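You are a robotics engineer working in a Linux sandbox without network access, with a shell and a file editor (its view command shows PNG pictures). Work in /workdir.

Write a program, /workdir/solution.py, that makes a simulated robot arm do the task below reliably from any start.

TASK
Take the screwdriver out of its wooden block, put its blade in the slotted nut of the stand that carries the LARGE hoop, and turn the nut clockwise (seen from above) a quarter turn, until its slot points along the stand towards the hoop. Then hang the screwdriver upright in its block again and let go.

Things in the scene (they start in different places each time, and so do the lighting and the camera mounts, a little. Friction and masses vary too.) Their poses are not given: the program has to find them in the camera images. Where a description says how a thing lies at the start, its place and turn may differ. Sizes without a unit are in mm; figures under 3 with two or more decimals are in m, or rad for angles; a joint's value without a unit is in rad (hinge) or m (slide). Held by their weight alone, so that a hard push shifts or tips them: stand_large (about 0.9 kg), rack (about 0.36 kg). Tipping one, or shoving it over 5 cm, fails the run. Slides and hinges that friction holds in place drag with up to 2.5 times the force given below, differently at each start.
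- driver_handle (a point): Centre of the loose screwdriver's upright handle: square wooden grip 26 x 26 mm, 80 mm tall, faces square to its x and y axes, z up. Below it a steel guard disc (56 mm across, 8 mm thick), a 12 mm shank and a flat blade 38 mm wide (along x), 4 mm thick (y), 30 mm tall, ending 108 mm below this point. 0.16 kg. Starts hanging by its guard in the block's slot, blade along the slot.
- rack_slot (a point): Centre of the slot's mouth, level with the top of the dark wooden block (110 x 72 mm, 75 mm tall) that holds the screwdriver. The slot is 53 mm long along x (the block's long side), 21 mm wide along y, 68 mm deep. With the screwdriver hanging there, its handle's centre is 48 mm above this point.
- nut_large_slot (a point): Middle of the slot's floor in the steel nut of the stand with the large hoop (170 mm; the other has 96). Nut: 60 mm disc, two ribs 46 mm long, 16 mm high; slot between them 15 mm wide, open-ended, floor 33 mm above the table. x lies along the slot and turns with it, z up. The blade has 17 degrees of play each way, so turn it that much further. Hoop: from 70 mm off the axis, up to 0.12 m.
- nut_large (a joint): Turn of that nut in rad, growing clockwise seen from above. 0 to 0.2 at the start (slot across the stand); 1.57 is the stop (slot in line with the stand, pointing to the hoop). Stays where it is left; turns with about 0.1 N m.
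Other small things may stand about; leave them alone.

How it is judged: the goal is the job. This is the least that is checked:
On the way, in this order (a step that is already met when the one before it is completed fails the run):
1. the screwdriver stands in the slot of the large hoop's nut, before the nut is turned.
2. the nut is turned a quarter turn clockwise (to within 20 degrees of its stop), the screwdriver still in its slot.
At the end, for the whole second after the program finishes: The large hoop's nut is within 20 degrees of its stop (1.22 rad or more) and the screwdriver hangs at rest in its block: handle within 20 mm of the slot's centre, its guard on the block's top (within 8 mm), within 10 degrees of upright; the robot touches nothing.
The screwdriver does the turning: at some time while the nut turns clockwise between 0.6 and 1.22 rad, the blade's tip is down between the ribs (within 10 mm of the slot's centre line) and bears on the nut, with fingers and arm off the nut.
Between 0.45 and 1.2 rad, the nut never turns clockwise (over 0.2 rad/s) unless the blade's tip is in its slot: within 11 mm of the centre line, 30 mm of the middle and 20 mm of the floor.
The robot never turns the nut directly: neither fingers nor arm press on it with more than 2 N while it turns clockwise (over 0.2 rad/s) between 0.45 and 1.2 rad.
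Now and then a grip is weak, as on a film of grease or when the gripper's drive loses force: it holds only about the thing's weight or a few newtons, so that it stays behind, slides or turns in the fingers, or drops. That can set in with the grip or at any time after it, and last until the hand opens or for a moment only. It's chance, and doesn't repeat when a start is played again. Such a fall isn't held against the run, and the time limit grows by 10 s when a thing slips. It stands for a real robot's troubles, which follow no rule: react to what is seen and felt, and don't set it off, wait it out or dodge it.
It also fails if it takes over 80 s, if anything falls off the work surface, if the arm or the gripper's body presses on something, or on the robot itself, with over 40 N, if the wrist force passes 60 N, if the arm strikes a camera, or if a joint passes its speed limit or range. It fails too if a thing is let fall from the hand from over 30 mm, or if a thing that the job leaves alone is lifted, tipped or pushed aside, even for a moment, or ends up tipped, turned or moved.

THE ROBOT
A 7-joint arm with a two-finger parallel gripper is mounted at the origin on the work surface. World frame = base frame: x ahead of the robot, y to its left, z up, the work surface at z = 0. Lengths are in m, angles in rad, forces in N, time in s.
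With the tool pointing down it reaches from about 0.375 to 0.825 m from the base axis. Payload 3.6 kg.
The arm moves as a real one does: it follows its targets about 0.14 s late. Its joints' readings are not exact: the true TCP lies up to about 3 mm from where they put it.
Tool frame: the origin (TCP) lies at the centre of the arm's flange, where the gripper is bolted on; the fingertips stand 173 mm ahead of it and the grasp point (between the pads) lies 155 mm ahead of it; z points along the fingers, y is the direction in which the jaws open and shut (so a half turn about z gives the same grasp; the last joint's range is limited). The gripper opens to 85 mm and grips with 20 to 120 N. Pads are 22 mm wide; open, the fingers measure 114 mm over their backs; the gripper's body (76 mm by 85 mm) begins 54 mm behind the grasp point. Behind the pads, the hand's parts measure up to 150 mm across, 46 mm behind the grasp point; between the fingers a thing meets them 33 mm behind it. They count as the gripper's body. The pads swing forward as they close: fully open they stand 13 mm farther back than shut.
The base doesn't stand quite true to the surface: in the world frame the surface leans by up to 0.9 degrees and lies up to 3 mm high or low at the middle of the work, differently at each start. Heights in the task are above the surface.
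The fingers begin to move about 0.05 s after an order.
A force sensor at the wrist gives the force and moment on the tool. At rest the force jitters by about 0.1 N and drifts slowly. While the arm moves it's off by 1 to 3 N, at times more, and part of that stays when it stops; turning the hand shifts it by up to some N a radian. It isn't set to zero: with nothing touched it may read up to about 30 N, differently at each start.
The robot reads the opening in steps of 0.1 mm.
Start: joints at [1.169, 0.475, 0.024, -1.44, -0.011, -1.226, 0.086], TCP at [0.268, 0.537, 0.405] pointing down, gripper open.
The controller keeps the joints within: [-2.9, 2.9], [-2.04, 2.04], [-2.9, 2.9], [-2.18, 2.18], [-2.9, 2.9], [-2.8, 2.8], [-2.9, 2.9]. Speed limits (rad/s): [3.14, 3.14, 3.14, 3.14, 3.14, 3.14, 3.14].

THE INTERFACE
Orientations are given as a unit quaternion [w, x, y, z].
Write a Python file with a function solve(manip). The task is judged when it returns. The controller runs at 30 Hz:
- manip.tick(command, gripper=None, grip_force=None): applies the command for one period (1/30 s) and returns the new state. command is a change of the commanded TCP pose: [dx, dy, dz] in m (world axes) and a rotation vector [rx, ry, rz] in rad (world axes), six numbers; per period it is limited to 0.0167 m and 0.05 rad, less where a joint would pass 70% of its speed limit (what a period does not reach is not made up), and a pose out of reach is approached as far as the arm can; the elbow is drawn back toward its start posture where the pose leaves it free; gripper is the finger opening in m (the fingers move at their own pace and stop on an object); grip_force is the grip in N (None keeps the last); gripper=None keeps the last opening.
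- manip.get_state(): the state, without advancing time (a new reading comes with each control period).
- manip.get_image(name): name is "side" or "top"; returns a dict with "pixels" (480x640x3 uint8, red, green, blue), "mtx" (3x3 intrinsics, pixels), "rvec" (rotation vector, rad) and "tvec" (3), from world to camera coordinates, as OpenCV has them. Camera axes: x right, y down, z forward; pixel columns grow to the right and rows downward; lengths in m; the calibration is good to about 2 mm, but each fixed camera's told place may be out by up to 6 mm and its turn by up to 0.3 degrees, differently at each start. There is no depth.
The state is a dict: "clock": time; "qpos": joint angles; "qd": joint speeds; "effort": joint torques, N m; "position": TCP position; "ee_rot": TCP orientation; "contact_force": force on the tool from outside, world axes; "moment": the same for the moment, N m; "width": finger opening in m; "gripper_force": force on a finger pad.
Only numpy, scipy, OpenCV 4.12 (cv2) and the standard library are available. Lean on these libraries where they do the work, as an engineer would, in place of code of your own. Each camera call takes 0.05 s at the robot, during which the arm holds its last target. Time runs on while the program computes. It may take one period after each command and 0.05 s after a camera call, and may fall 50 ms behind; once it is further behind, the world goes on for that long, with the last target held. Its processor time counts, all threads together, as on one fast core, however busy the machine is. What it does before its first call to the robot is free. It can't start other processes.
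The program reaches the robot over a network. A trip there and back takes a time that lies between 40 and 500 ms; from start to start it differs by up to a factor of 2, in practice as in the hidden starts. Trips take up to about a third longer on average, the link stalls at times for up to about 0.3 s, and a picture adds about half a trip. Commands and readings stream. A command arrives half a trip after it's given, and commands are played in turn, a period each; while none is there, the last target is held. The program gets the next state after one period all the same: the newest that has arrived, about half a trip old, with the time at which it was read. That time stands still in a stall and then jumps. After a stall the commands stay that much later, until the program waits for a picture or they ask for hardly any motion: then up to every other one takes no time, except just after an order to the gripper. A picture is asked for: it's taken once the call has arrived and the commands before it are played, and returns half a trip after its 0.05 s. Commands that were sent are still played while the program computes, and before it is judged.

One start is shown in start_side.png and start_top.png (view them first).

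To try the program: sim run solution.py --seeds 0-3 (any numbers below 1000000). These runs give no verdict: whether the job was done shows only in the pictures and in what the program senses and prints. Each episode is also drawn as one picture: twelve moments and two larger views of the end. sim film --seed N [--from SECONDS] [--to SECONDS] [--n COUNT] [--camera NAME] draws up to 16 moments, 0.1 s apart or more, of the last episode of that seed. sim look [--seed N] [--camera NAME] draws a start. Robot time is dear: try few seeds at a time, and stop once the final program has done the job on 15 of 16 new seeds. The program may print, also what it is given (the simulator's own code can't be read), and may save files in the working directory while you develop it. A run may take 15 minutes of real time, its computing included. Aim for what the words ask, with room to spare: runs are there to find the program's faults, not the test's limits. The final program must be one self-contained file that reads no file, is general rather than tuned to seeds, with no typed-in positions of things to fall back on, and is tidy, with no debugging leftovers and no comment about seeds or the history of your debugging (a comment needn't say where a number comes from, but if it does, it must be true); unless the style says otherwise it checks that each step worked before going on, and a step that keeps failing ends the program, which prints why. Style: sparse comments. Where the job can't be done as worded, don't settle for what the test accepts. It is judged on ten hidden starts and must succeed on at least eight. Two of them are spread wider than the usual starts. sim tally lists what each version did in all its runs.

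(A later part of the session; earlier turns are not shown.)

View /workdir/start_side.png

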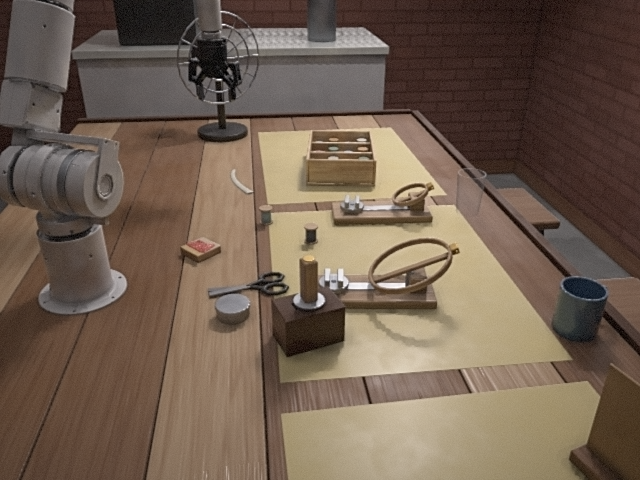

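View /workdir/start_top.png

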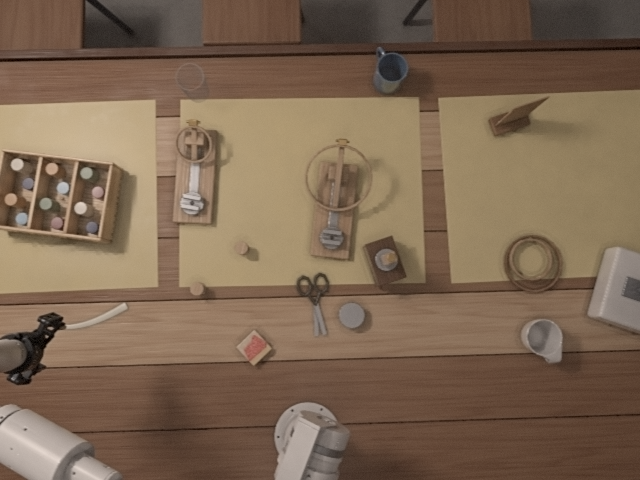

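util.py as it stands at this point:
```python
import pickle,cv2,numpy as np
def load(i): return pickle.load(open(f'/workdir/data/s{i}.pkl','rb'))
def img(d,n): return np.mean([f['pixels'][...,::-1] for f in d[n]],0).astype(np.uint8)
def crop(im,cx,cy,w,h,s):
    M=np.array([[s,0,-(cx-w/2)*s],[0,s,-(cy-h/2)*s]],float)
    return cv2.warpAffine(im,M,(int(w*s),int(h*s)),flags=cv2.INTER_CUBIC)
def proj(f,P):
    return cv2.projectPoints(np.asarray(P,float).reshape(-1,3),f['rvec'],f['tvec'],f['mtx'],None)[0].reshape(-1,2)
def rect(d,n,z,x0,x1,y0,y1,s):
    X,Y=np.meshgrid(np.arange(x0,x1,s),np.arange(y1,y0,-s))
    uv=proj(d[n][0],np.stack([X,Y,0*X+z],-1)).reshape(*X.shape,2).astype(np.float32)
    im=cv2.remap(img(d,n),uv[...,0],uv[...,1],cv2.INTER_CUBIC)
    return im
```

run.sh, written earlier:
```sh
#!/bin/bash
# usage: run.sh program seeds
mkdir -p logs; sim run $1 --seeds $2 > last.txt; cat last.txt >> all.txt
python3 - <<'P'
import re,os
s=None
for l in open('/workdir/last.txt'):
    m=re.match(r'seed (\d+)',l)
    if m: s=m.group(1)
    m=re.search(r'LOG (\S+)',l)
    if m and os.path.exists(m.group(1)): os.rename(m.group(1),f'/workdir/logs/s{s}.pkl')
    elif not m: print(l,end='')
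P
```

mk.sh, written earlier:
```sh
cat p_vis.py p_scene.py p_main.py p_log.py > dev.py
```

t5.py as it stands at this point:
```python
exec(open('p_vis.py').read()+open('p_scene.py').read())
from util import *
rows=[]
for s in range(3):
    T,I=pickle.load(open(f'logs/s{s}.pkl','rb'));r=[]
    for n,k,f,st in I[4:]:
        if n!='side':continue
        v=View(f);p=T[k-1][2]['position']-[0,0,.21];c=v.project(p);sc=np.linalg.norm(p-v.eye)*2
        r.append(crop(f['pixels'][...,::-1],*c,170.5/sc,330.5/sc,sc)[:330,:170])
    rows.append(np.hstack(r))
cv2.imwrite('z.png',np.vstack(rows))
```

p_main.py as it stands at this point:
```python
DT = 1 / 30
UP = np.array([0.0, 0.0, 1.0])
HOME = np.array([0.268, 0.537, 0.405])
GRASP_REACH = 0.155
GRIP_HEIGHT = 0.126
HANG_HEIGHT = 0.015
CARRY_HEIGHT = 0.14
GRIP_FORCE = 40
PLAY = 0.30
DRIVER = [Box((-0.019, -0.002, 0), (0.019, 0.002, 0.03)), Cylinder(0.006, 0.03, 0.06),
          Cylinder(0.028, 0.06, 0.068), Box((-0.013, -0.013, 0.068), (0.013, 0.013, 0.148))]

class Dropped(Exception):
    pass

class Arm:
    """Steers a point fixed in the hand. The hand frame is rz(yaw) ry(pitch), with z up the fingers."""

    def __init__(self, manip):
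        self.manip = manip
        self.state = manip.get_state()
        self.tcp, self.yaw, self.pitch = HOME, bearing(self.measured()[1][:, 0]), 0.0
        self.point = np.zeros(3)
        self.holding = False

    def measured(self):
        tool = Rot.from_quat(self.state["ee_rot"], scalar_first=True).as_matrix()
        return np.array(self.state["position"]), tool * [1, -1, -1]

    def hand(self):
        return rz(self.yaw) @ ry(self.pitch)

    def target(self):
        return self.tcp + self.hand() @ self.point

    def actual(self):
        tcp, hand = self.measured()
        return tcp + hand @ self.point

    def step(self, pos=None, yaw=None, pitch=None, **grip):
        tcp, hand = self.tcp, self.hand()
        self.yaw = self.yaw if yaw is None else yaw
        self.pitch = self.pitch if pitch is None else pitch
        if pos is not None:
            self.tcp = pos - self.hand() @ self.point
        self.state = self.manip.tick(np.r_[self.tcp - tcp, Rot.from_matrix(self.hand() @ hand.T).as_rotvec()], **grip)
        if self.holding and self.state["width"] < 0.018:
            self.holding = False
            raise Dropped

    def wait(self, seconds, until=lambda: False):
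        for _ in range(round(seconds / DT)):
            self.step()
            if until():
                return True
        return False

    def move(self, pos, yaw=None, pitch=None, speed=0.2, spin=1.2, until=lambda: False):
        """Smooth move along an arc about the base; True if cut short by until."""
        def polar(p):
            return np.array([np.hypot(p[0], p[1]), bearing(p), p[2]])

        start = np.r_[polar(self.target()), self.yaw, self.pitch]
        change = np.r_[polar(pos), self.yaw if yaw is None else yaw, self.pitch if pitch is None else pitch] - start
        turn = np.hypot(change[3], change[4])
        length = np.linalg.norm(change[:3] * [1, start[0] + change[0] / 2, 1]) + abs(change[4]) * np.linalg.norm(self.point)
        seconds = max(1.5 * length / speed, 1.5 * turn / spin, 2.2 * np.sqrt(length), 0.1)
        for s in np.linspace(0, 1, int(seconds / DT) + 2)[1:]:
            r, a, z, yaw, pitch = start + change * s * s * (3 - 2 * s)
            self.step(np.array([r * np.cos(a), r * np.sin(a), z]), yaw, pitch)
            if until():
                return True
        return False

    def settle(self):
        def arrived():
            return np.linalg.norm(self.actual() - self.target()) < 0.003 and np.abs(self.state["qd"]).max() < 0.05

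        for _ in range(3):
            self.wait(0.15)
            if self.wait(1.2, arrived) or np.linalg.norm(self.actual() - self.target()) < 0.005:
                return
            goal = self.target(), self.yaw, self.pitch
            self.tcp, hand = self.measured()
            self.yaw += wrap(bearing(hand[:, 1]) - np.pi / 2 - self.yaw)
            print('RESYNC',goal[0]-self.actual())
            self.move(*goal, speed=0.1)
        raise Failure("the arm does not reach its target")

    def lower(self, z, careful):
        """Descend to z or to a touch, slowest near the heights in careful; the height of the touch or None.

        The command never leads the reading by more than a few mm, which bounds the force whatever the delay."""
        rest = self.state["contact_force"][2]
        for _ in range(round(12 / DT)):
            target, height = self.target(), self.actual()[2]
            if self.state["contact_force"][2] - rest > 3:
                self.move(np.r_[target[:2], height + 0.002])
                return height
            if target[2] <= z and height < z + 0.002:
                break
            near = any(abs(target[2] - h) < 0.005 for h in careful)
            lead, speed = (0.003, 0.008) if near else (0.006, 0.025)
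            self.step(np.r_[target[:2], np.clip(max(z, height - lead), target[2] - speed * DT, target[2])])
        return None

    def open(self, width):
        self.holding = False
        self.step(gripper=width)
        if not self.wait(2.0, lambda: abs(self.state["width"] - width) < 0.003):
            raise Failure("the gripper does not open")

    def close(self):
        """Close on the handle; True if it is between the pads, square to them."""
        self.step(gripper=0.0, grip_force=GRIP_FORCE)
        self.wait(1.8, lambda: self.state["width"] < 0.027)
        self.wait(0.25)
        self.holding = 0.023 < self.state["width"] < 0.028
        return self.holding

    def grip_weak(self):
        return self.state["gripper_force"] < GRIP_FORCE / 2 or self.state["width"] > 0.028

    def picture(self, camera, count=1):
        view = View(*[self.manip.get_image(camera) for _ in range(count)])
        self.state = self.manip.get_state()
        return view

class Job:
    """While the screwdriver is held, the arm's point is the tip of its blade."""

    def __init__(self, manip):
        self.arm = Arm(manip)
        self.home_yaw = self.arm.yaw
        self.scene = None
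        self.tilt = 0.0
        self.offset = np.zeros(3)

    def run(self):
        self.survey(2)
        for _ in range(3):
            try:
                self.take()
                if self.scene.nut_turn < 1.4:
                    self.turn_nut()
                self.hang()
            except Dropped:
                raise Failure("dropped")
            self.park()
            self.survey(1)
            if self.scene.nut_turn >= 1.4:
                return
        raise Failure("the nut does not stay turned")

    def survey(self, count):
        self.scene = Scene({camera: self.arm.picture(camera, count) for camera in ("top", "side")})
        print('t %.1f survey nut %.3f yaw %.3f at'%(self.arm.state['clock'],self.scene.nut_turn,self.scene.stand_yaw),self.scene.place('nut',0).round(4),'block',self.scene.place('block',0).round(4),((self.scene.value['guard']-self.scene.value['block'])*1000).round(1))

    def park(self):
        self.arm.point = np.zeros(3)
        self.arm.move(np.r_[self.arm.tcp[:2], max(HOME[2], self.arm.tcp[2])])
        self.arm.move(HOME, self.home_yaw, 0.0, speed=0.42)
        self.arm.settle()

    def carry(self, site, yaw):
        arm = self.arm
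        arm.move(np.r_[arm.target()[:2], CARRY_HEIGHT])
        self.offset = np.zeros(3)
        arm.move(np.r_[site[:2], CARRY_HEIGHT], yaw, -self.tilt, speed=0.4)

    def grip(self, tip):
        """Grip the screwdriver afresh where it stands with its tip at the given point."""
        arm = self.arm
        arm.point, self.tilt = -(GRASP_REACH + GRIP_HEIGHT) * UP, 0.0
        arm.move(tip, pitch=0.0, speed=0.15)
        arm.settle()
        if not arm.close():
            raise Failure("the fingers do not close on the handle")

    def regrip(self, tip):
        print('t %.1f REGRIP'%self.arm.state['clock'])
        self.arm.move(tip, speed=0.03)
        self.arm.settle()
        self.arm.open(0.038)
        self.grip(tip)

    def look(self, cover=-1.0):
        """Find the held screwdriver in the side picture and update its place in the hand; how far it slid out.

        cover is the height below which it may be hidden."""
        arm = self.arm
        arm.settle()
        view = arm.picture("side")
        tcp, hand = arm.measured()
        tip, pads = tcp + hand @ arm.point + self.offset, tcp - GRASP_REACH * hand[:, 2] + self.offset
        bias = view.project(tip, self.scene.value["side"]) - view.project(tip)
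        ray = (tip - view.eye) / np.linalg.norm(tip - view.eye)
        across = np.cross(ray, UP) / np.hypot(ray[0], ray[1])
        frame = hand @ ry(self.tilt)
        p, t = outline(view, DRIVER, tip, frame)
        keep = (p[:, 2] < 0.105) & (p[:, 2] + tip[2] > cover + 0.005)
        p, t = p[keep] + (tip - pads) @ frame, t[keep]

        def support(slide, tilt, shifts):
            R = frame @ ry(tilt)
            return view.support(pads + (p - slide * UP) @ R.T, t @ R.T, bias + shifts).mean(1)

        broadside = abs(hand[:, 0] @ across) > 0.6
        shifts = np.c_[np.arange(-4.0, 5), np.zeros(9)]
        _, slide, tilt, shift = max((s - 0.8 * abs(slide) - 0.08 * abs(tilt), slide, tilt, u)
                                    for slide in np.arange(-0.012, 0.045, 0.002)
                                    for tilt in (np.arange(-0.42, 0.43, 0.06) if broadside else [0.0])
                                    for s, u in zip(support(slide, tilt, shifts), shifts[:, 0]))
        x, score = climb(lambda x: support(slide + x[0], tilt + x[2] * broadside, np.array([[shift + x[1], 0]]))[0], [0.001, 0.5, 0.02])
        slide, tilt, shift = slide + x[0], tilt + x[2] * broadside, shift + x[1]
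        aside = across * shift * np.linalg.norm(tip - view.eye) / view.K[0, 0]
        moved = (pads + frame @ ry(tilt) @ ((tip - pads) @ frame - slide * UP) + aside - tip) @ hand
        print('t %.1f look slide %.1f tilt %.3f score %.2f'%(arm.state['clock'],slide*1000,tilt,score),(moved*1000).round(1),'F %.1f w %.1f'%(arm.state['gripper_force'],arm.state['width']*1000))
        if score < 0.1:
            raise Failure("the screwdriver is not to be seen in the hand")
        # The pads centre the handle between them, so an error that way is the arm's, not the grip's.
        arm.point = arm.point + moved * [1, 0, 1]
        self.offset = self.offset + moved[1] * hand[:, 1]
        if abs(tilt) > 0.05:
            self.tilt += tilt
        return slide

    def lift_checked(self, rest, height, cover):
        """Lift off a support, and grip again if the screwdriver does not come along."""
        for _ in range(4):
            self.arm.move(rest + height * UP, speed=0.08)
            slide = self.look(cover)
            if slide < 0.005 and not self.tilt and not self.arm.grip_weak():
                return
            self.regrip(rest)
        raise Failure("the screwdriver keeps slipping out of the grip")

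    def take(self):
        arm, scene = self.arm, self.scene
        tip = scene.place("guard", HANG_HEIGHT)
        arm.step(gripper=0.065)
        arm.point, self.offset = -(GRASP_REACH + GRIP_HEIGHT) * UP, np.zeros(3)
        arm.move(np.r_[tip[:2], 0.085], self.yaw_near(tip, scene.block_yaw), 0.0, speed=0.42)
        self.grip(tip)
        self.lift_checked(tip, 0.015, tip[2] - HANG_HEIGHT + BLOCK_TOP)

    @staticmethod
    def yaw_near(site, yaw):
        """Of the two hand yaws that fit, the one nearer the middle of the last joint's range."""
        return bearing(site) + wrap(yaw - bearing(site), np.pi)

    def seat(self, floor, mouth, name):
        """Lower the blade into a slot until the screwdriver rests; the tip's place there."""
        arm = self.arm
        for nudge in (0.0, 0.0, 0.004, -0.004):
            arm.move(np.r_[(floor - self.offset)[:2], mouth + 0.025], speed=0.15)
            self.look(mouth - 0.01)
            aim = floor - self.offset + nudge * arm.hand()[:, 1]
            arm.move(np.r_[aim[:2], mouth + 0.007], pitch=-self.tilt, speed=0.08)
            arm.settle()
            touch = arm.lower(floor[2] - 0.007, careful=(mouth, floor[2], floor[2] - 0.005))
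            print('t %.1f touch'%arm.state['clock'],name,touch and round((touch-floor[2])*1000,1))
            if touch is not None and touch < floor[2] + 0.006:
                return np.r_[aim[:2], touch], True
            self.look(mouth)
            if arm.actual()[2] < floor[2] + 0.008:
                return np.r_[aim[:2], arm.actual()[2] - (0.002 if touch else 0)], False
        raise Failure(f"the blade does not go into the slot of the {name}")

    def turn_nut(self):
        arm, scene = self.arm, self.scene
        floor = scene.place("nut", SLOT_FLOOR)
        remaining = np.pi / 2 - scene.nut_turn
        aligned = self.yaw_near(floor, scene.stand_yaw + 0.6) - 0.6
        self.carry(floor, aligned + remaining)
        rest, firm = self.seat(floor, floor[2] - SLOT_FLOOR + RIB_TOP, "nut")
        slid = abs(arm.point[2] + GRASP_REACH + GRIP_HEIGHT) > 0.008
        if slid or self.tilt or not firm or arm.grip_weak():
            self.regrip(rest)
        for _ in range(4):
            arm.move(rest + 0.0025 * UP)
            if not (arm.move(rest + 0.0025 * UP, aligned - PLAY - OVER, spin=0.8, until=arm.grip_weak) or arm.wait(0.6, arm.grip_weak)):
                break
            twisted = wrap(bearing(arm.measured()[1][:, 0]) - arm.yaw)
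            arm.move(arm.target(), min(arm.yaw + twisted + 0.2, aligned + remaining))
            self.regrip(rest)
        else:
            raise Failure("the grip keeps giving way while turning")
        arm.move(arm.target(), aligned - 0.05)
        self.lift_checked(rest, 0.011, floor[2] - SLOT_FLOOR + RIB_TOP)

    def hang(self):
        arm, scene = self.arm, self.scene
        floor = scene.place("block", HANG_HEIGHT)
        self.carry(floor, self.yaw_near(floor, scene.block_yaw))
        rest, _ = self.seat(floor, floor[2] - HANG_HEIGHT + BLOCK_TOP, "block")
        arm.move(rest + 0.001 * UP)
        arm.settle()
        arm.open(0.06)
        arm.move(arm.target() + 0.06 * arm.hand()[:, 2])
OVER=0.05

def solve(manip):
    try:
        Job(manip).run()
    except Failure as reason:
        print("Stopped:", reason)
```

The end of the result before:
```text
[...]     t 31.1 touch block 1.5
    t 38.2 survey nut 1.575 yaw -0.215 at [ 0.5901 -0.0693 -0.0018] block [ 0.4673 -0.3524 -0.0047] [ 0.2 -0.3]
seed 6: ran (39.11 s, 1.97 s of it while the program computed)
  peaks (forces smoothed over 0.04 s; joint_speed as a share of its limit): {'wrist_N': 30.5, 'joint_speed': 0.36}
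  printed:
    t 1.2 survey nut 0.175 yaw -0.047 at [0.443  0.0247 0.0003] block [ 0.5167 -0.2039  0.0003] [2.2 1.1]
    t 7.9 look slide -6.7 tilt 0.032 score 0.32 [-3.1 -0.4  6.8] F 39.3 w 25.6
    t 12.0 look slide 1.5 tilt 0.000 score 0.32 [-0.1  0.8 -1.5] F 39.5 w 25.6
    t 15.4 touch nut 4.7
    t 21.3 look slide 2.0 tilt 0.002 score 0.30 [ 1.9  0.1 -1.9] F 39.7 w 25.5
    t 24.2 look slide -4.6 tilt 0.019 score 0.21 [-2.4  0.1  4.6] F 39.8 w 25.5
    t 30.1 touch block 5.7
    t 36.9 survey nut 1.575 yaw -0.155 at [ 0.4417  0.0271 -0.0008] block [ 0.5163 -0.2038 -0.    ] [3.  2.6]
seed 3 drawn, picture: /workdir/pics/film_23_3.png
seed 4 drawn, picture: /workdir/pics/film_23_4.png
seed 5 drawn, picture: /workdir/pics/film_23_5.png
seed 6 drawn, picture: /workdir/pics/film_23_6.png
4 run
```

```bash
cd /workdir; python3 plot.py 6 4 33; python3 plot.py 4 4 25 z2.png
```

View /workdir/z.png

View /workdir/z2.png

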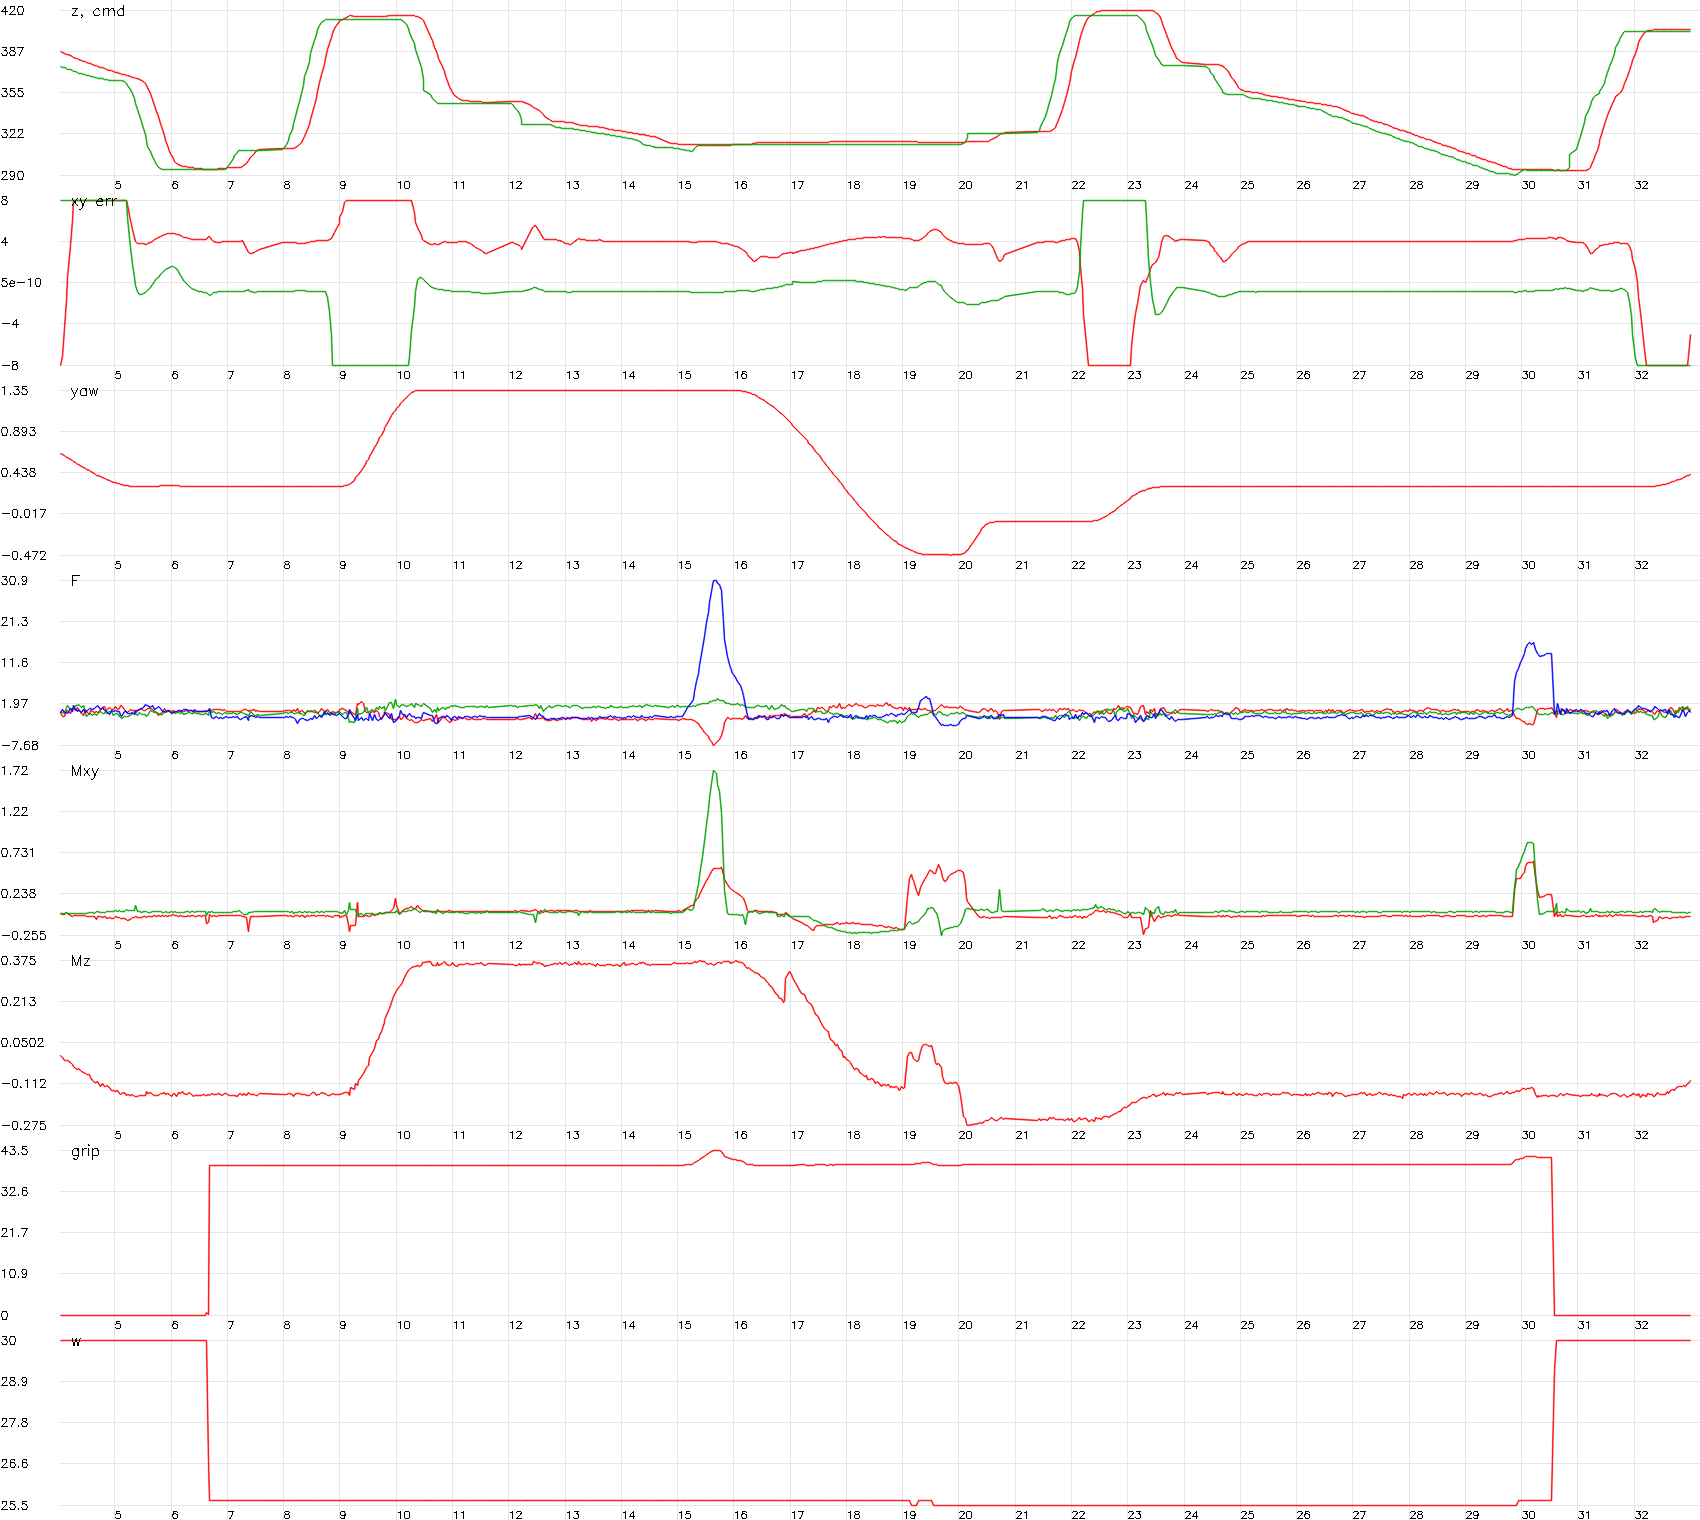

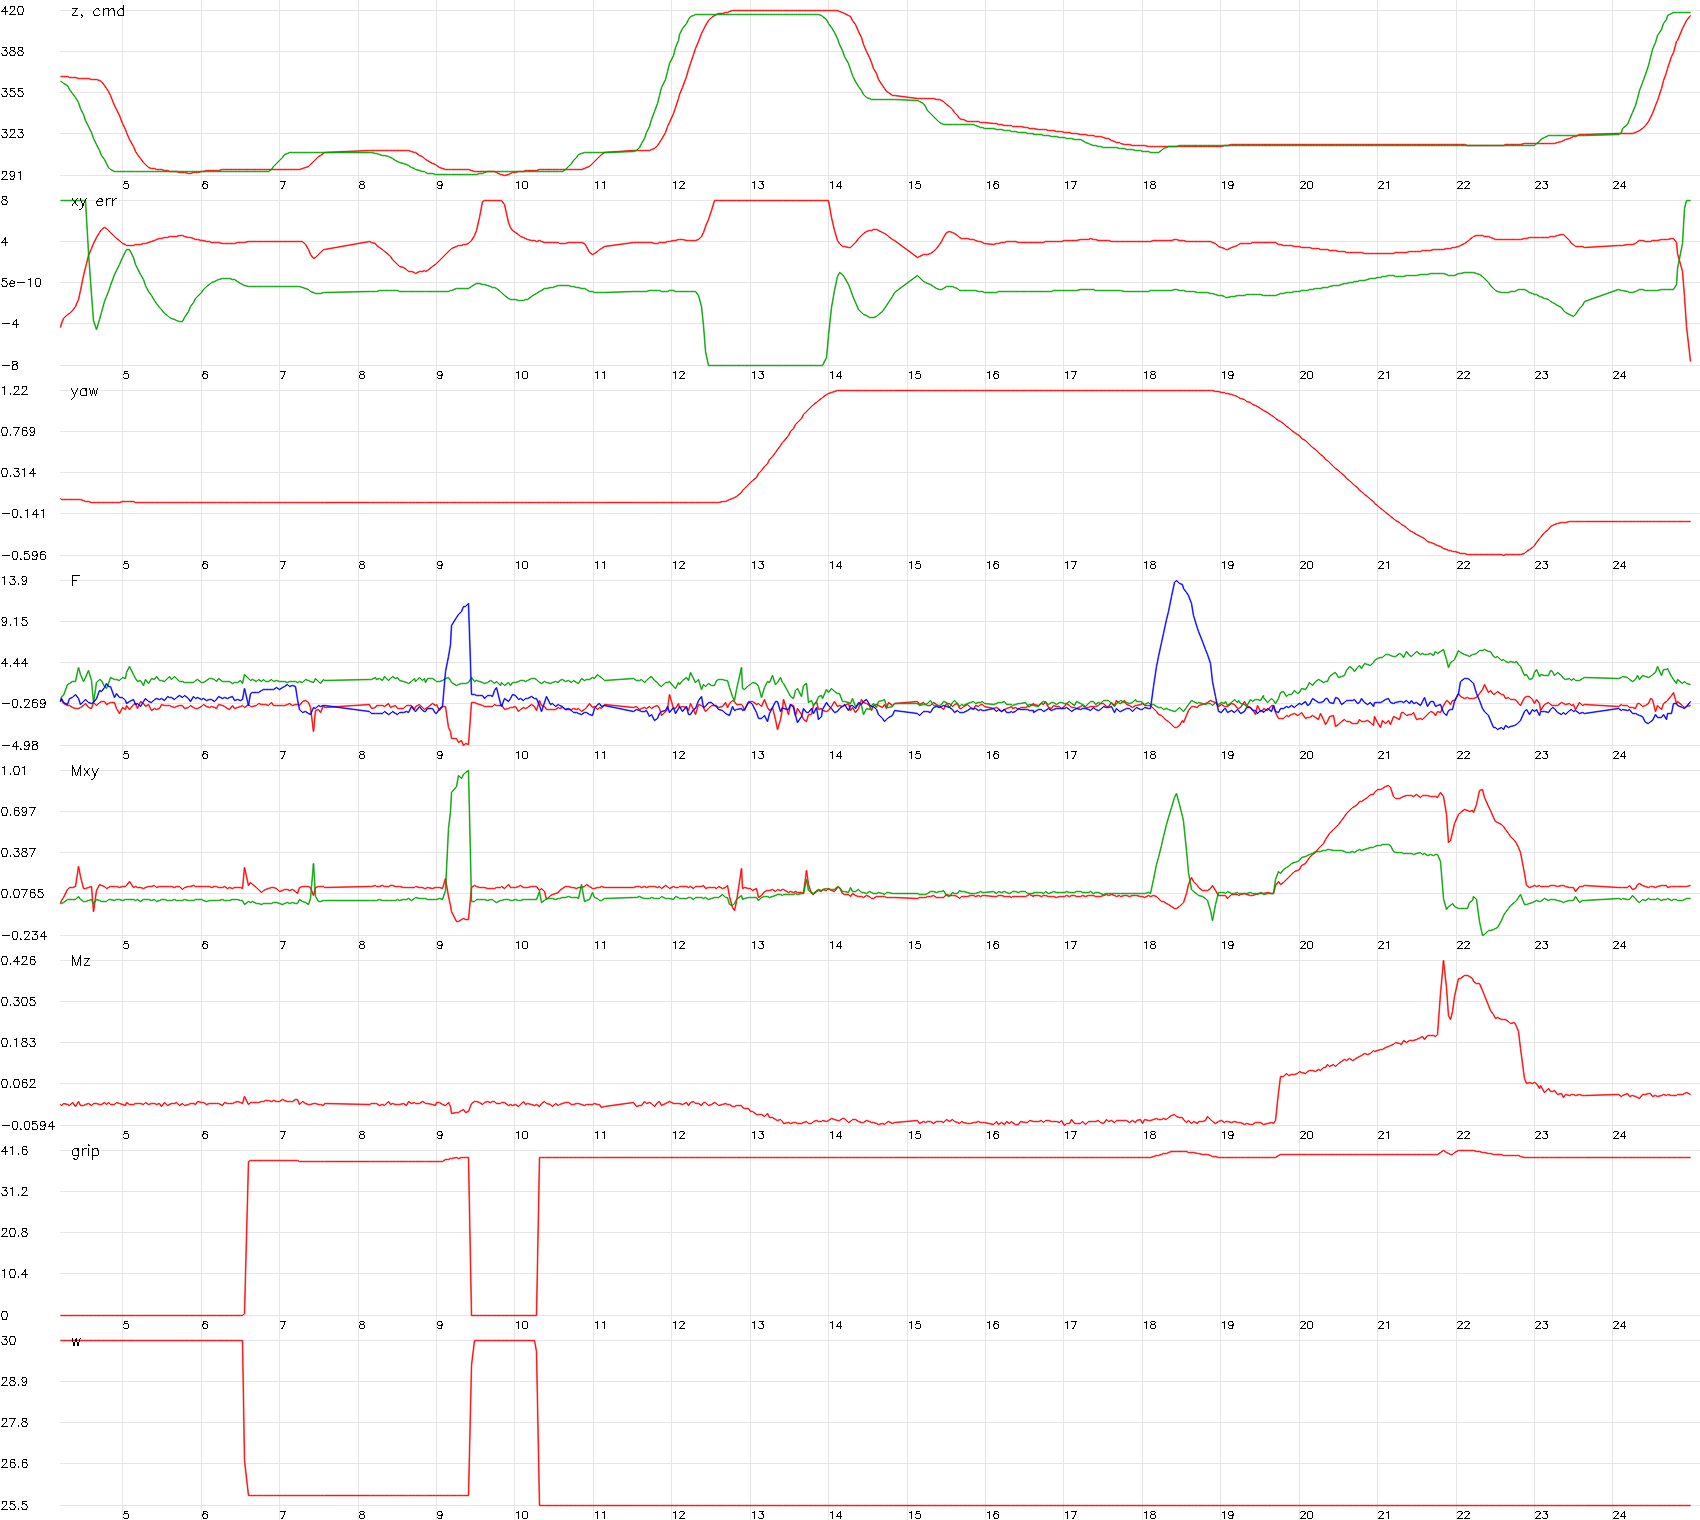

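```bash
cd /workdir; cat > t7.py <<'E'
exec(open('p_vis.py').read()+open('p_scene.py').read())
from util import *
np.set_printoptions(suppress=True,linewidth=200)
def model(r,z0,z1): return [Box((-.019,-.002,0),(.019,.002,.03)),Cylinder(.006,.03,z0),Cylinder(r,z0,z1),Box((-.013,-.013,z1),(.013,.013,.148))]
L=[];ims=[]
for s in range(7):
    T,I=pickle.load(open(f'logs/s{s}.pkl','rb'))
    sc=Scene({'top':View(I[0][2],I[1][2]),'side':View(I[2][2],I[3][2])})
    for n,k,f,st in I[4:]:
        if n!='side' or st['width']>.03:continue
        v=View(f);H=Rot.from_quat(st['ee_rot'],scalar_first=True).as_matrix()@np.diag([1,-1,-1.])
        tip=st['position']+H@[0,0,-.281];off=v.project(tip,sc.value['side'])-v.project(tip)
        nb=np.linalg.norm(tip[:2]-sc.value['block'])<.03
        L.append((s,v,H,tip,off,.08 if nb else .052,sc.views['side']))
        if s>2:
            k=np.linalg.norm(tip-v.eye)*3.5;c=v.project(tip+[0,0,.06]);im=crop(f['pixels'][...,::-1],*c,200.5/k,330.5/k,k)[:330,:200].copy()
            p,t=outline(v,model(.028,.06,.068),tip,H)
            for u in (v.project(tip+p@H.T)+off-c)*k+[100,165]: cv2.circle(im,tuple(u.round().astype(int)),0,(0,255,0),-1)
            ims.append(im)
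ims+=[ims[0]*0]*(-len(ims)%9)
cv2.imwrite('z.png',np.vstack([np.hstack(ims[i:i+9]) for i in range(0,len(ims),9)]))
for name,M,rim,bg in [('base',model(.028,.06,.068),1,0),('norim',model(.028,.06,.068),0,0),('thin',model(.0275,.061,.067),1,0),('thin norim',model(.0275,.061,.067),0,0),('thinner norim',model(.0275,.062,.066),0,0),('thin norim bg',model(.0275,.061,.067),0,.5)]:
    out=[];q=[]
    for s,v,H,tip,off,cover,b in L:
        p,t=outline(v,M,tip,H);keep=(p[:,2]<.105)&(p[:,2]+tip[2]>cover)
        if not rim: keep&=~((np.abs(p[:,2]-M[2].z1)<1e-5)&(np.hypot(p[:,0],p[:,1])>.025)&(p@H.T@(v.eye-tip)*1>p[:,2]*(v.eye-tip)[2]))
        p,t=p[keep],t[keep];sl=np.arange(-.012,.04,.0005);sh=off+np.c_[np.arange(-4,4.1,.5),np.zeros(17)]
        S=np.array([(v.support(tip+(p-[0,0,z])@H.T,t@H.T,sh)-bg*np.maximum(0,b.support(tip+(p-[0,0,z])@H.T,t@H.T,sh))).mean(1).max() for z in sl])
        z=sl[S.argmax()];out.append(z*1000);q.append(S[np.abs(sl-z)>.004].max()/S.max())
    out=np.array(out);ss=np.array([l[0] for l in L])
    print(name,'mean %.1f std %.1f ratio %.2f max %.2f'%(out.mean(),out.std(),np.mean(q),np.max(q)));print(*[out[ss==s] for s in range(7)])
E
python3 t7.py
```

View /workdir/z.png

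```text
base mean -0.5 std 2.8 ratio 0.81 max 0.92
[-1.   0.5  0.5  0.5  1.   2.5 -0.5  1.   0. ] [0.5 3.  1.  3.5 5.  4.  1.  1.  3. ] [-1.  -0.5  0.5  1.5  1.   1.   0.5  0.   0. ] [ 0.5 -7.  -6.  -1. ] [-2.  -2.5 -4.  -2.  -3. ] [-1.  -0.5 -1.  -1.5] [-6.5 -4.  -3.5 -7.5]
norim mean -1.5 std 2.9 ratio 0.83 max 0.99
[-2.5 -1.5 -1.5  0.  -0.5 -0.5 -2.   0.  -1. ] [0.5 2.  0.5 2.  4.5 4.  1.  1.  0.5] [-6.5 -1.   0.   1.5  0.5  0.5  0.5 -0.5 -1.5] [-2.5 -7.5 -6.5 -1.5] [-1.  -2.  -5.5 -2.5 -1.5] [-7.  -1.  -1.5 -2.5] [-6.5 -3.5 -3.  -8.5]
thin mean -0.5 std 2.9 ratio 0.82 max 0.98
[-2.5  0.5  0.   1.   0.   1.5 -0.5  1.   0.5] [0.5 3.  1.  4.  5.  4.5 1.  2.  3.5] [-3.5 -1.   0.   1.5  2.   0.5  0.   0.  -1.5] [ 0.  -7.  -6.  -0.5] [ 1.5 -2.  -4.5 -0.5 -2. ] [-1.  0. -1. -2.] [-6.5 -4.5 -3.5 -8. ]
thin norim mean -1.3 std 2.9 ratio 0.82 max 0.95
[-2.5 -0.5 -0.5 -0.5 -0.5 -0.5 -1.5  0.  -0.5] [0.5 2.  1.  3.5 4.5 4.5 1.  2.  1. ] [-5.5 -1.  -0.5  1.5  0.5  1.   0.   0.  -4.5] [-2.5 -7.5 -6.  -1.5] [ 0.  -1.5 -5.  -2.5 -2. ] [-5.5 -1.5 -1.5 -2.5] [-5.5 -4.  -3.5 -8. ]
thinner norim mean -1.1 std 2.8 ratio 0.82 max 0.96
[-2.   0.  -0.5  0.  -1.   0.5 -2.   0.5 -1. ] [1.  1.5 1.  3.  4.5 4.5 1.  1.5 1.5] [-5.  -3.5 -0.5  2.5  1.5  0.   0.5  0.  -4.5] [-1.5 -7.  -6.5 -1.5] [ 0.   0.  -4.  -1.5 -2.5] [-5.  -0.5 -1.5 -2.5] [-4.5 -4.  -4.  -8. ]
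thin norim bg mean -1.3 std 2.8 ratio 0.79 max 0.96
[-2.5 -0.5 -0.5 -0.5 -0.5 -0.5 -1.5  0.  -0.5] [0.5 1.5 0.5 3.  4.5 4.5 1.  1.5 0.5] [-5.  -1.  -0.5  1.5  0.5  1.   0.   0.  -4.5] [-2.  -7.5 -6.  -1.5] [ 0.  -1.5 -5.  -3.  -2. ] [-6.  -0.5 -1.5 -2.5] [-5.  -3.  -3.5 -8.5]
```

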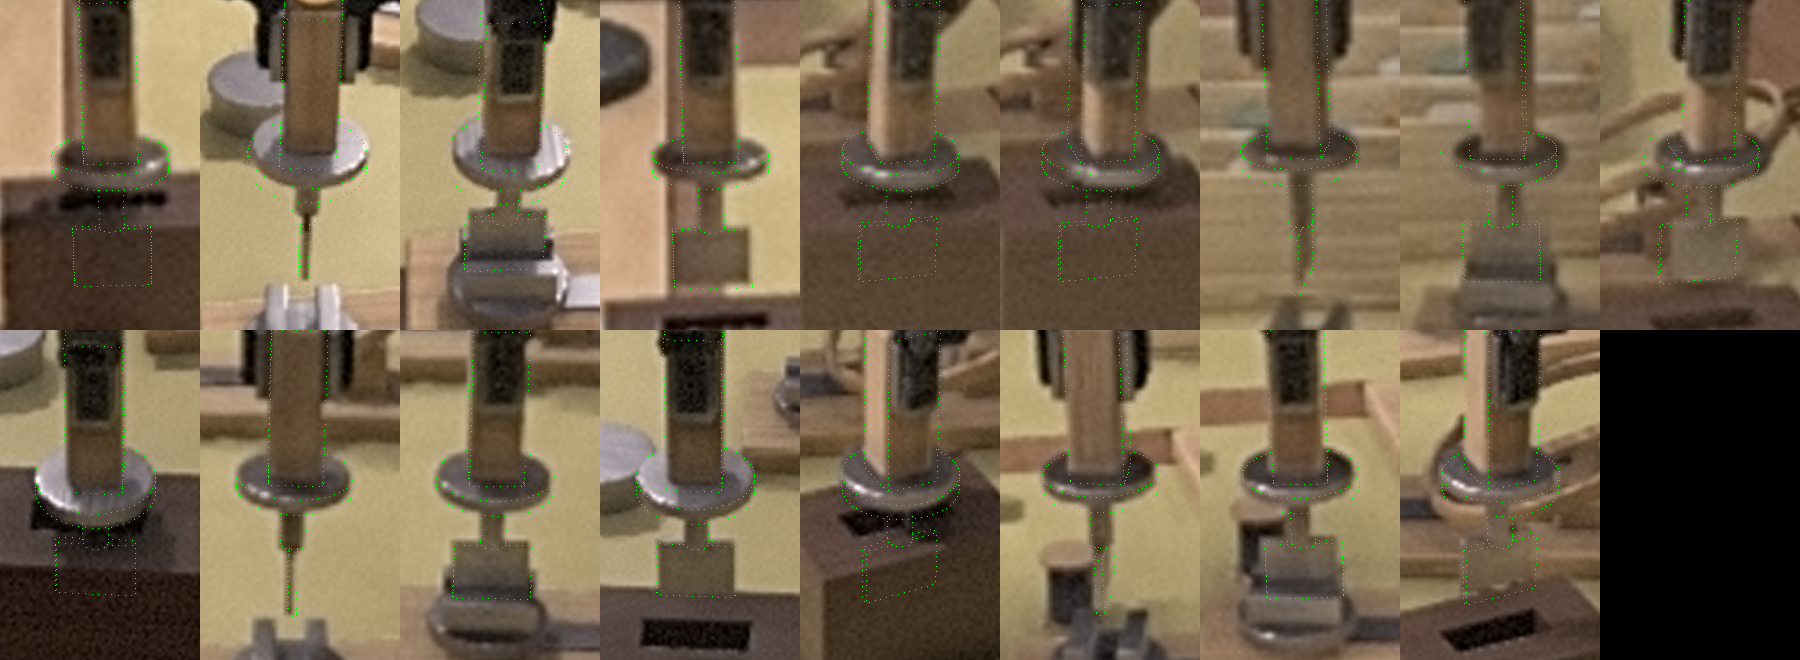

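```bash
cd /workdir; python3 - <<'E'
s=open('p_main.py').read()
def rep(a,b,new):
    global s
    i=s.index(a);j=s.index(b,i);s=s[:i]+new+s[j:]
rep('    def regrip','    def take','''    def regrip(self, rest):
        print('t %.1f REGRIP'%self.arm.state['clock'])
        self.arm.lower(rest[2], careful=[rest[2]])
        self.arm.open(0.038)
        self.grip(rest)

    def look(self, cover):
        """Find the held screwdriver in the side picture and update its place in the hand; True if it has slipped.

        Below the height cover it may be hidden."""
        arm = self.arm
        arm.settle()
        view = arm.picture("side")
        tcp, hand = arm.measured()
        tip, pads = tcp + hand @ arm.point + self.offset, tcp - GRASP_REACH * hand[:, 2] + self.offset
        bias = view.project(tip, self.scene.value["side"]) - view.project(tip)
        across = np.cross(tip - view.eye, UP) / np.hypot(*(tip - view.eye)[:2])
        frame = hand @ ry(self.tilt)
        p, t = outline(view, DRIVER, tip, frame)
        keep = (p[:, 2] < 0.105) & (p[:, 2] + tip[2] > cover)
        p, t = p[keep] + (tip - pads) @ frame, t[keep]
        swings = abs(hand[:, 0] @ across) > 0.6 and tip[2] > cover

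        def support(slide, tilt, shifts):
            R = frame @ ry(tilt)
            return view.support(pads + (p - slide * UP) @ R.T, t @ R.T, bias + np.outer(shifts, [1, 0])).mean(1)

        shifts = np.arange(-5.0, 6)
        _, slide, tilt, shift = max((s - 0.5 * abs(slide) - 0.08 * abs(tilt), slide, tilt, u)
                                    for slide in np.arange(-0.018, 0.045, 0.002)
                                    for tilt in np.arange(-7 * swings, 7 * swings + 1) * 0.06
                                    for s, u in zip(support(slide, tilt, shifts), shifts))
        x, score = climb(lambda x: support(slide + x[0], tilt + x[1] * swings, [shift + x[2]])[0], [0.001, 0.02, 0.5])
        slide, tilt, shift = slide + x[0], tilt + x[1] * swings, shift + x[2]
        print('t %.1f look slide %.1f tilt %.3f shift %.1f score %.2f'%(arm.state['clock'],slide*1000,tilt,shift,score),'F %.1f w %.1f'%(arm.state['gripper_force'],arm.state['width']*1000))
        if score < 0.1:
            raise Failure("the screwdriver is not to be seen in the hand")

        # A first look at a site is off by the calibration's error there; later ones are compared with it.
        if self.sag is None:
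            self.sag = slide if abs(slide) < 0.009 else 0.0
        slide = slide - self.sag if abs(slide - self.sag) > 0.005 else 0.0
        aside = across * shift * np.linalg.norm(tip - view.eye) / view.K[0, 0]
        moved = (pads + frame @ ry(tilt) @ ((tip - pads) @ frame - slide * UP) + aside - tip) @ hand
        # The pads centre the handle between them, so an error that way is the arm's, not the grip's.
        arm.point = arm.point + moved * [1, 0, 1]
        self.offset = self.offset + moved[1] * hand[:, 1]
        if abs(tilt) > 0.06:
            self.tilt += tilt
        if slide or abs(tilt)>.06: print('   SLIP')
        return slide != 0 or abs(tilt) > 0.06

    def lift_checked(self, rest, height, cover):
        """Lift off a support, and grip again if the screwdriver does not come along."""
        for _ in range(4):
            self.arm.move(rest + height * UP, speed=0.08)
            if not (self.look(cover) or self.arm.grip_weak()):
                return
            self.regrip(rest)
        raise Failure("the screwdriver keeps slipping out of the grip")

''')
s=s.replace('self.lift_checked(tip, 0.015, tip[2] - HANG_HEIGHT + BLOCK_TOP)','self.lift_checked(tip, 0.02, tip[2] - HANG_HEIGHT + BLOCK_TOP + 0.005)')
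s=s.replace('self.lift_checked(rest, 0.011, floor[2] - SLOT_FLOOR + RIB_TOP)','self.lift_checked(rest, 0.011, floor[2] - SLOT_FLOOR + RIB_TOP + 0.005)')
s=s.replace("arm.point, self.offset = -(GRASP_REACH + GRIP_HEIGHT) * UP, np.zeros(3)","arm.point, self.offset, self.sag = -(GRASP_REACH + GRIP_HEIGHT) * UP, np.zeros(3), None")
s=s.replace("""        self.offset = np.zeros(3)
        arm.move(np.r_[site""","""        self.offset, self.sag = np.zeros(3), None
        arm.move(np.r_[site""")
s=s.replace("""        self.offset = np.zeros(3)

    def run""","""        self.offset, self.sag = np.zeros(3), None

    def run""")
rep('    def seat','    def turn_nut','''    def seat(self, floor, mouth, name):
        """Lower the blade into a slot until the screwdriver rests; the tip's place there, and whether the grip held."""
        arm, held = self.arm, True
        for nudge in (0.0, 0.0, 0.004, -0.004):
            arm.move(np.r_[(floor - self.offset)[:2], mouth + 0.028], speed=0.15)
            held &= not self.look(mouth)
            aim = floor - self.offset + nudge * arm.hand()[:, 1] + self.sag / 2 * UP
            rim = mouth + self.sag / 2
            arm.move(np.r_[aim[:2], rim + 0.008], pitch=-self.tilt, speed=0.08)
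            arm.settle()
            touch = arm.lower(aim[2] - 0.008, careful=(rim, aim[2]))
            print('t %.1f touch'%arm.state['clock'],name,touch and round((touch-aim[2])*1000,1))
            if touch is not None and touch < aim[2] + 0.007:
                return np.r_[aim[:2], touch], held
            self.look(mouth + 0.005)
            if arm.actual()[2] < aim[2] + 0.009:
                return np.r_[aim[:2], aim[2]], False
        raise Failure(f"the blade does not go into the slot of the {name}")

''')
s=s.replace('''        rest, firm = self.seat(floor, floor[2] - SLOT_FLOOR + RIB_TOP, "nut")
        slid = abs(arm.point[2] + GRASP_REACH + GRIP_HEIGHT) > 0.008
        if slid or self.tilt or not firm or arm.grip_weak():
''','''        rest, held = self.seat(floor, floor[2] - SLOT_FLOOR + RIB_TOP, "nut")
        if not held or arm.grip_weak():
''')
s=s.replace(' - PLAY - OVER',' - PLAY').replace('OVER=0.05\n','').replace('aligned - 0.05)','aligned)')
s=s.replace('near = any(abs(target[2] - h) < 0.005 for h in careful)','near = any(-0.009 < target[2] - h < 0.005 for h in careful)')
open('p_main.py','w').write(s)
E
sh mk.sh; ./run.sh dev.py 7-14
```

```text
seed 7: ran (67.07 s, 2.78 s of it while the program computed)
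  peaks (forces smoothed over 0.04 s; joint_speed as a share of its limit): {'wrist_N': 14.87, 'joint_speed': 0.53}
  printed:
    t 0.9 survey nut 0.150 yaw -0.121 at [ 0.6658 -0.0327 -0.0007] block [0.4343 0.3147 0.0016] [ 0.3 -1.1]
    t 6.3 look slide -4.3 tilt 0.000 shift 0.4 score 0.24 F 39.8 w 25.6
    t 10.1 look slide -4.1 tilt 0.000 shift -1.3 score 0.38 F 39.7 w 25.6
    t 14.4 touch nut 1.1
    t 19.6 look slide -3.2 tilt 0.000 shift 1.0 score 0.35 F 39.8 w 25.6
    t 23.0 look slide -2.8 tilt -0.022 shift -1.9 score 0.29 F 39.7 w 25.6
    t 28.7 touch block 1.2
    t 33.9 survey nut 1.375 yaw -0.244 at [ 0.6631 -0.0283 -0.0004] block [0.4348 0.314  0.0023] [-0.8  2.8]
    t 38.8 look slide -5.4 tilt 0.000 shift 0.0 score 0.24 F 39.6 w 25.5
    t 42.3 look slide -5.0 tilt 0.003 shift 0.5 score 0.36 F 39.6 w 25.5
    t 47.0 touch nut 0.7
    t 49.8 look slide -3.9 tilt 0.000 shift -0.0 score 0.37 F 39.7 w 25.5
    t 53.1 look slide -4.8 tilt -0.028 shift -1.1 score 0.29 F 39.7 w 25.5
    t 59.7 touch block 1.0
    t 64.9 survey nut 1.500 yaw -0.295 at [ 0.6644 -0.0246 -0.0007] block [0.4348 0.3145 0.0022] [-0.3  1.5]
seed 8: ran (47.36 s, 1.88 s of it while the program computed)
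  peaks (forces smoothed over 0.04 s; joint_speed as a share of its limit): {'wrist_N': 4.88, 'joint_speed': 0.26}
  printed:
    t 1.2 survey nut 0.125 yaw 0.110 at [ 0.5038  0.3236 -0.002 ] block [ 0.5535 -0.3422 -0.0006] [-2.2  1.2]
    t 9.7 look slide 0.6 tilt 0.000 shift 0.1 score 0.34 F 39.5 w 25.6
    t 15.6 look slide -0.6 tilt 0.000 shift 0.6 score 0.17 F 39.6 w 25.5
    t 19.8 touch nut 0.9
    t 25.5 look slide -3.2 tilt 0.000 shift -1.1 score 0.24 F 39.7 w 25.5
    t 30.2 look slide -3.3 tilt -0.000 shift 2.1 score 0.35 F 39.7 w 25.5
    t 37.0 touch block -0.9
    t 45.1 survey nut 1.600 yaw 0.091 at [ 0.5031  0.324  -0.0023] block [ 0.5533 -0.3425 -0.0008] [-0.8 -1. ]
seed 9: ran (37.65 s, 1.8 s of it while the program computed)
  peaks (forces smoothed over 0.04 s; joint_speed as a share of its limit): {'wrist_N': 12.29, 'joint_speed': 0.41}
  printed:
    t 0.8 survey nut 0.075 yaw 0.099 at [ 0.5463  0.037  -0.0018] block [ 0.588   0.2101 -0.003 ] [3.8 0. ]
    t 7.2 look slide -2.3 tilt 0.000 shift -0.5 score 0.16 F 39.2 w 25.6
    t 12.1 look slide -0.7 tilt 0.000 shift -0.4 score 0.30 F 39.2 w 25.6
    t 15.9 touch nut 0.3
    t 21.4 look slide 0.3 tilt 0.000 shift 0.5 score 0.31 F 39.2 w 25.6
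    t 24.1 look slide 1.4 tilt 0.012 shift -0.2 score 0.19 F 39.2 w 25.6
    t 30.1 touch block -0.8
    t 35.5 survey nut 1.550 yaw 0.088 at [ 0.5463  0.0387 -0.0018] block [ 0.5881  0.21   -0.0028] [ 1.8 -1.6]
seed 10: ran (36.35 s, 1.81 s of it while the program computed)
  peaks (forces smoothed over 0.04 s; joint_speed as a share of its limit): {'wrist_N': 15.83, 'joint_speed': 0.52}
  printed:
    t 1.1 survey nut 0.150 yaw -0.146 at [ 0.563  -0.065  -0.0009] block [ 0.5598  0.281  -0.0007] [2.8 0.8]
    t 7.3 look slide 0.9 tilt 0.000 shift 0.1 score 0.19 F 45.6 w 25.5
    t 11.1 look slide -0.4 tilt 0.000 shift -0.2 score 0.30 F 45.7 w 25.5
    t 14.7 touch nut 3.2
    t 20.1 look slide 2.0 tilt 0.000 shift 0.9 score 0.32 F 45.7 w 25.5
    t 23.2 look slide -0.8 tilt 0.007 shift 0.1 score 0.15 F 45.7 w 25.5
    t 28.9 touch block 5.1
    t 34.2 survey nut 1.550 yaw -0.152 at [ 0.5627 -0.0642 -0.0008] block [ 0.5599  0.2813 -0.0006] [-0.5  0.9]
seed 11: stopped at 90.00 s: out of time (90.0 s, 2.66 s of it while the program computed)
  peaks (forces smoothed over 0.04 s; joint_speed as a share of its limit): {'wrist_N': 11.53, 'joint_speed': 0.44}
  printed:
    t 0.8 survey nut 0.075 yaw -0.185 at [ 0.3923  0.398  -0.0059] block [ 0.5259 -0.2926 -0.0003] [-2.6 -3. ]
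    t 8.7 look slide -1.3 tilt 0.000 shift 0.4 score 0.29 F 39.2 w 25.6
    t 14.6 look slide -1.0 tilt 0.000 shift -0.9 score 0.24 F 26.8 w 25.6
    t 18.5 touch nut 1.4
    t 24.3 look slide -0.6 tilt 0.000 shift 1.5 score 0.19 F 26.8 w 25.6
    t 28.9 look slide -1.9 tilt -0.054 shift -1.4 score 0.29 F 26.8 w 25.6
    t 34.6 touch block 2.6
    t 42.1 survey nut 0.175 yaw -1.369 at [ 0.436   0.3922 -0.0032] block [ 0.526  -0.2929 -0.    ] [-6.9  0.4]
    t 49.4 look slide -4.4 tilt 0.000 shift 0.3 score 0.30 F 39.3 w 25.6
    t 54.5 look slide -1.8 tilt 0.002 shift -1.1 score 0.27 F 39.3 w 25.6
    t 58.5 touch nut -1.7
    t 63.8 look slide 0.1 tilt 0.000 shift -1.0 score 0.22 F 39.5 w 25.5
    t 68.3 look slide -4.4 tilt 0.010 shift 3.0 score 0.31 F 39.5 w 25.5
    t 74.2 touch block 0.4
    t 81.4 survey nut 0.900 yaw -2.041 at [ 0.4339  0.3899 -0.0029] block [ 0.5259 -0.2924 -0.0005] [0.4 0.9]
    t 88.3 look slide -3.3 tilt 0.000 shift 0.4 score 0.29 F 30.0 w 25.6
seed 12: ran (35.63 s, 1.86 s of it while the program computed)
  peaks (forces smoothed over 0.04 s; joint_speed as a share of its limit): {'wrist_N': 13.58, 'joint_speed': 0.49}
  printed:
    t 1.0 survey nut 0.200 yaw -0.130 at [0.5996 0.1202 0.0014] block [ 0.5116  0.3595 -0.0007] [-1.7 -0.6]
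    t 6.9 look slide -1.9 tilt 0.000 shift 0.2 score 0.25 F 39.5 w 25.5
    t 10.4 look slide -3.8 tilt 0.000 shift -0.5 score 0.25 F 39.5 w 25.5
    t 14.1 touch nut 2.3
    t 19.2 look slide -2.9 tilt 0.000 shift 0.9 score 0.25 F 39.6 w 25.5
    t 22.2 look slide -1.2 tilt -0.027 shift -1.3 score 0.25 F 39.6 w 25.5
    t 28.3 touch block 0.5
    t 33.4 survey nut 1.550 yaw -0.139 at [0.5993 0.1215 0.001 ] block [ 0.5119  0.3603 -0.0013] [-1.8  1.1]
seed 13: ran (35.77 s, 1.9 s of it while the program computed)
  peaks (forces smoothed over 0.04 s; joint_speed as a share of its limit): {'wrist_N': 10.29, 'joint_speed': 0.46}
  printed:
    t 0.8 survey nut 0.050 yaw -0.104 at [ 0.6039  0.131  -0.0022] block [ 0.5914  0.3603 -0.002 ] [-1.4  2.2]
    t 5.5 look slide -5.8 tilt 0.000 shift 0.0 score 0.20 F 39.7 w 25.5
    t 9.2 look slide -4.1 tilt 0.000 shift 0.6 score 0.29 F 39.7 w 25.5
    t 13.2 touch nut -1.4
    t 18.9 look slide -3.9 tilt 0.000 shift -0.5 score 0.31 F 39.7 w 25.5
    t 22.0 look slide -4.9 tilt 0.006 shift 0.8 score 0.15 F 39.8 w 25.5
    t 28.7 touch block -0.1
    t 33.6 survey nut 1.550 yaw -0.120 at [ 0.6038  0.1326 -0.0022] block [ 0.5913  0.3601 -0.0018] [0.3 3.1]
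seed 14: ran (39.31 s, 1.9 s of it while the program computed)
  peaks (forces smoothed over 0.04 s; joint_speed as a share of its limit): {'wrist_N': 11.81, 'joint_speed': 0.54}
  printed:
    t 1.0 survey nut 0.200 yaw 0.165 at [ 0.6222 -0.2919  0.0005] block [ 0.6034  0.3206 -0.001 ] [-1.6 -0.4]
    t 7.4 look slide -2.9 tilt 0.000 shift 0.3 score 0.23 F 39.4 w 25.5
    t 12.2 look slide -3.1 tilt 0.000 shift -0.5 score 0.31 F 39.4 w 25.5
    t 15.7 touch nut 3.4
    t 21.3 look slide -2.8 tilt 0.000 shift 2.2 score 0.30 F 39.6 w 25.5
    t 25.5 look slide -4.1 tilt -0.032 shift -2.1 score 0.21 F 39.6 w 25.5
    t 31.6 touch block 2.0
    t 37.1 survey nut 1.425 yaw 0.085 at [ 0.6194 -0.2899  0.0007] block [ 0.6033  0.32   -0.0009] [-0.9  4.4]
seed 7 drawn, picture: /workdir/pics/film_31_7.png
seed 8 drawn, picture: /workdir/pics/film_31_8.png
seed 9 drawn, picture: /workdir/pics/film_31_9.png
seed 10 drawn, picture: /workdir/pics/film_31_10.png
seed 11 drawn, picture: /workdir/pics/film_31_11.png
seed 12 drawn, picture: /workdir/pics/film_31_12.png
seed 13 drawn, picture: /workdir/pics/film_31_13.png
seed 14 drawn, picture: /workdir/pics/film_31_14.png
8 run
```

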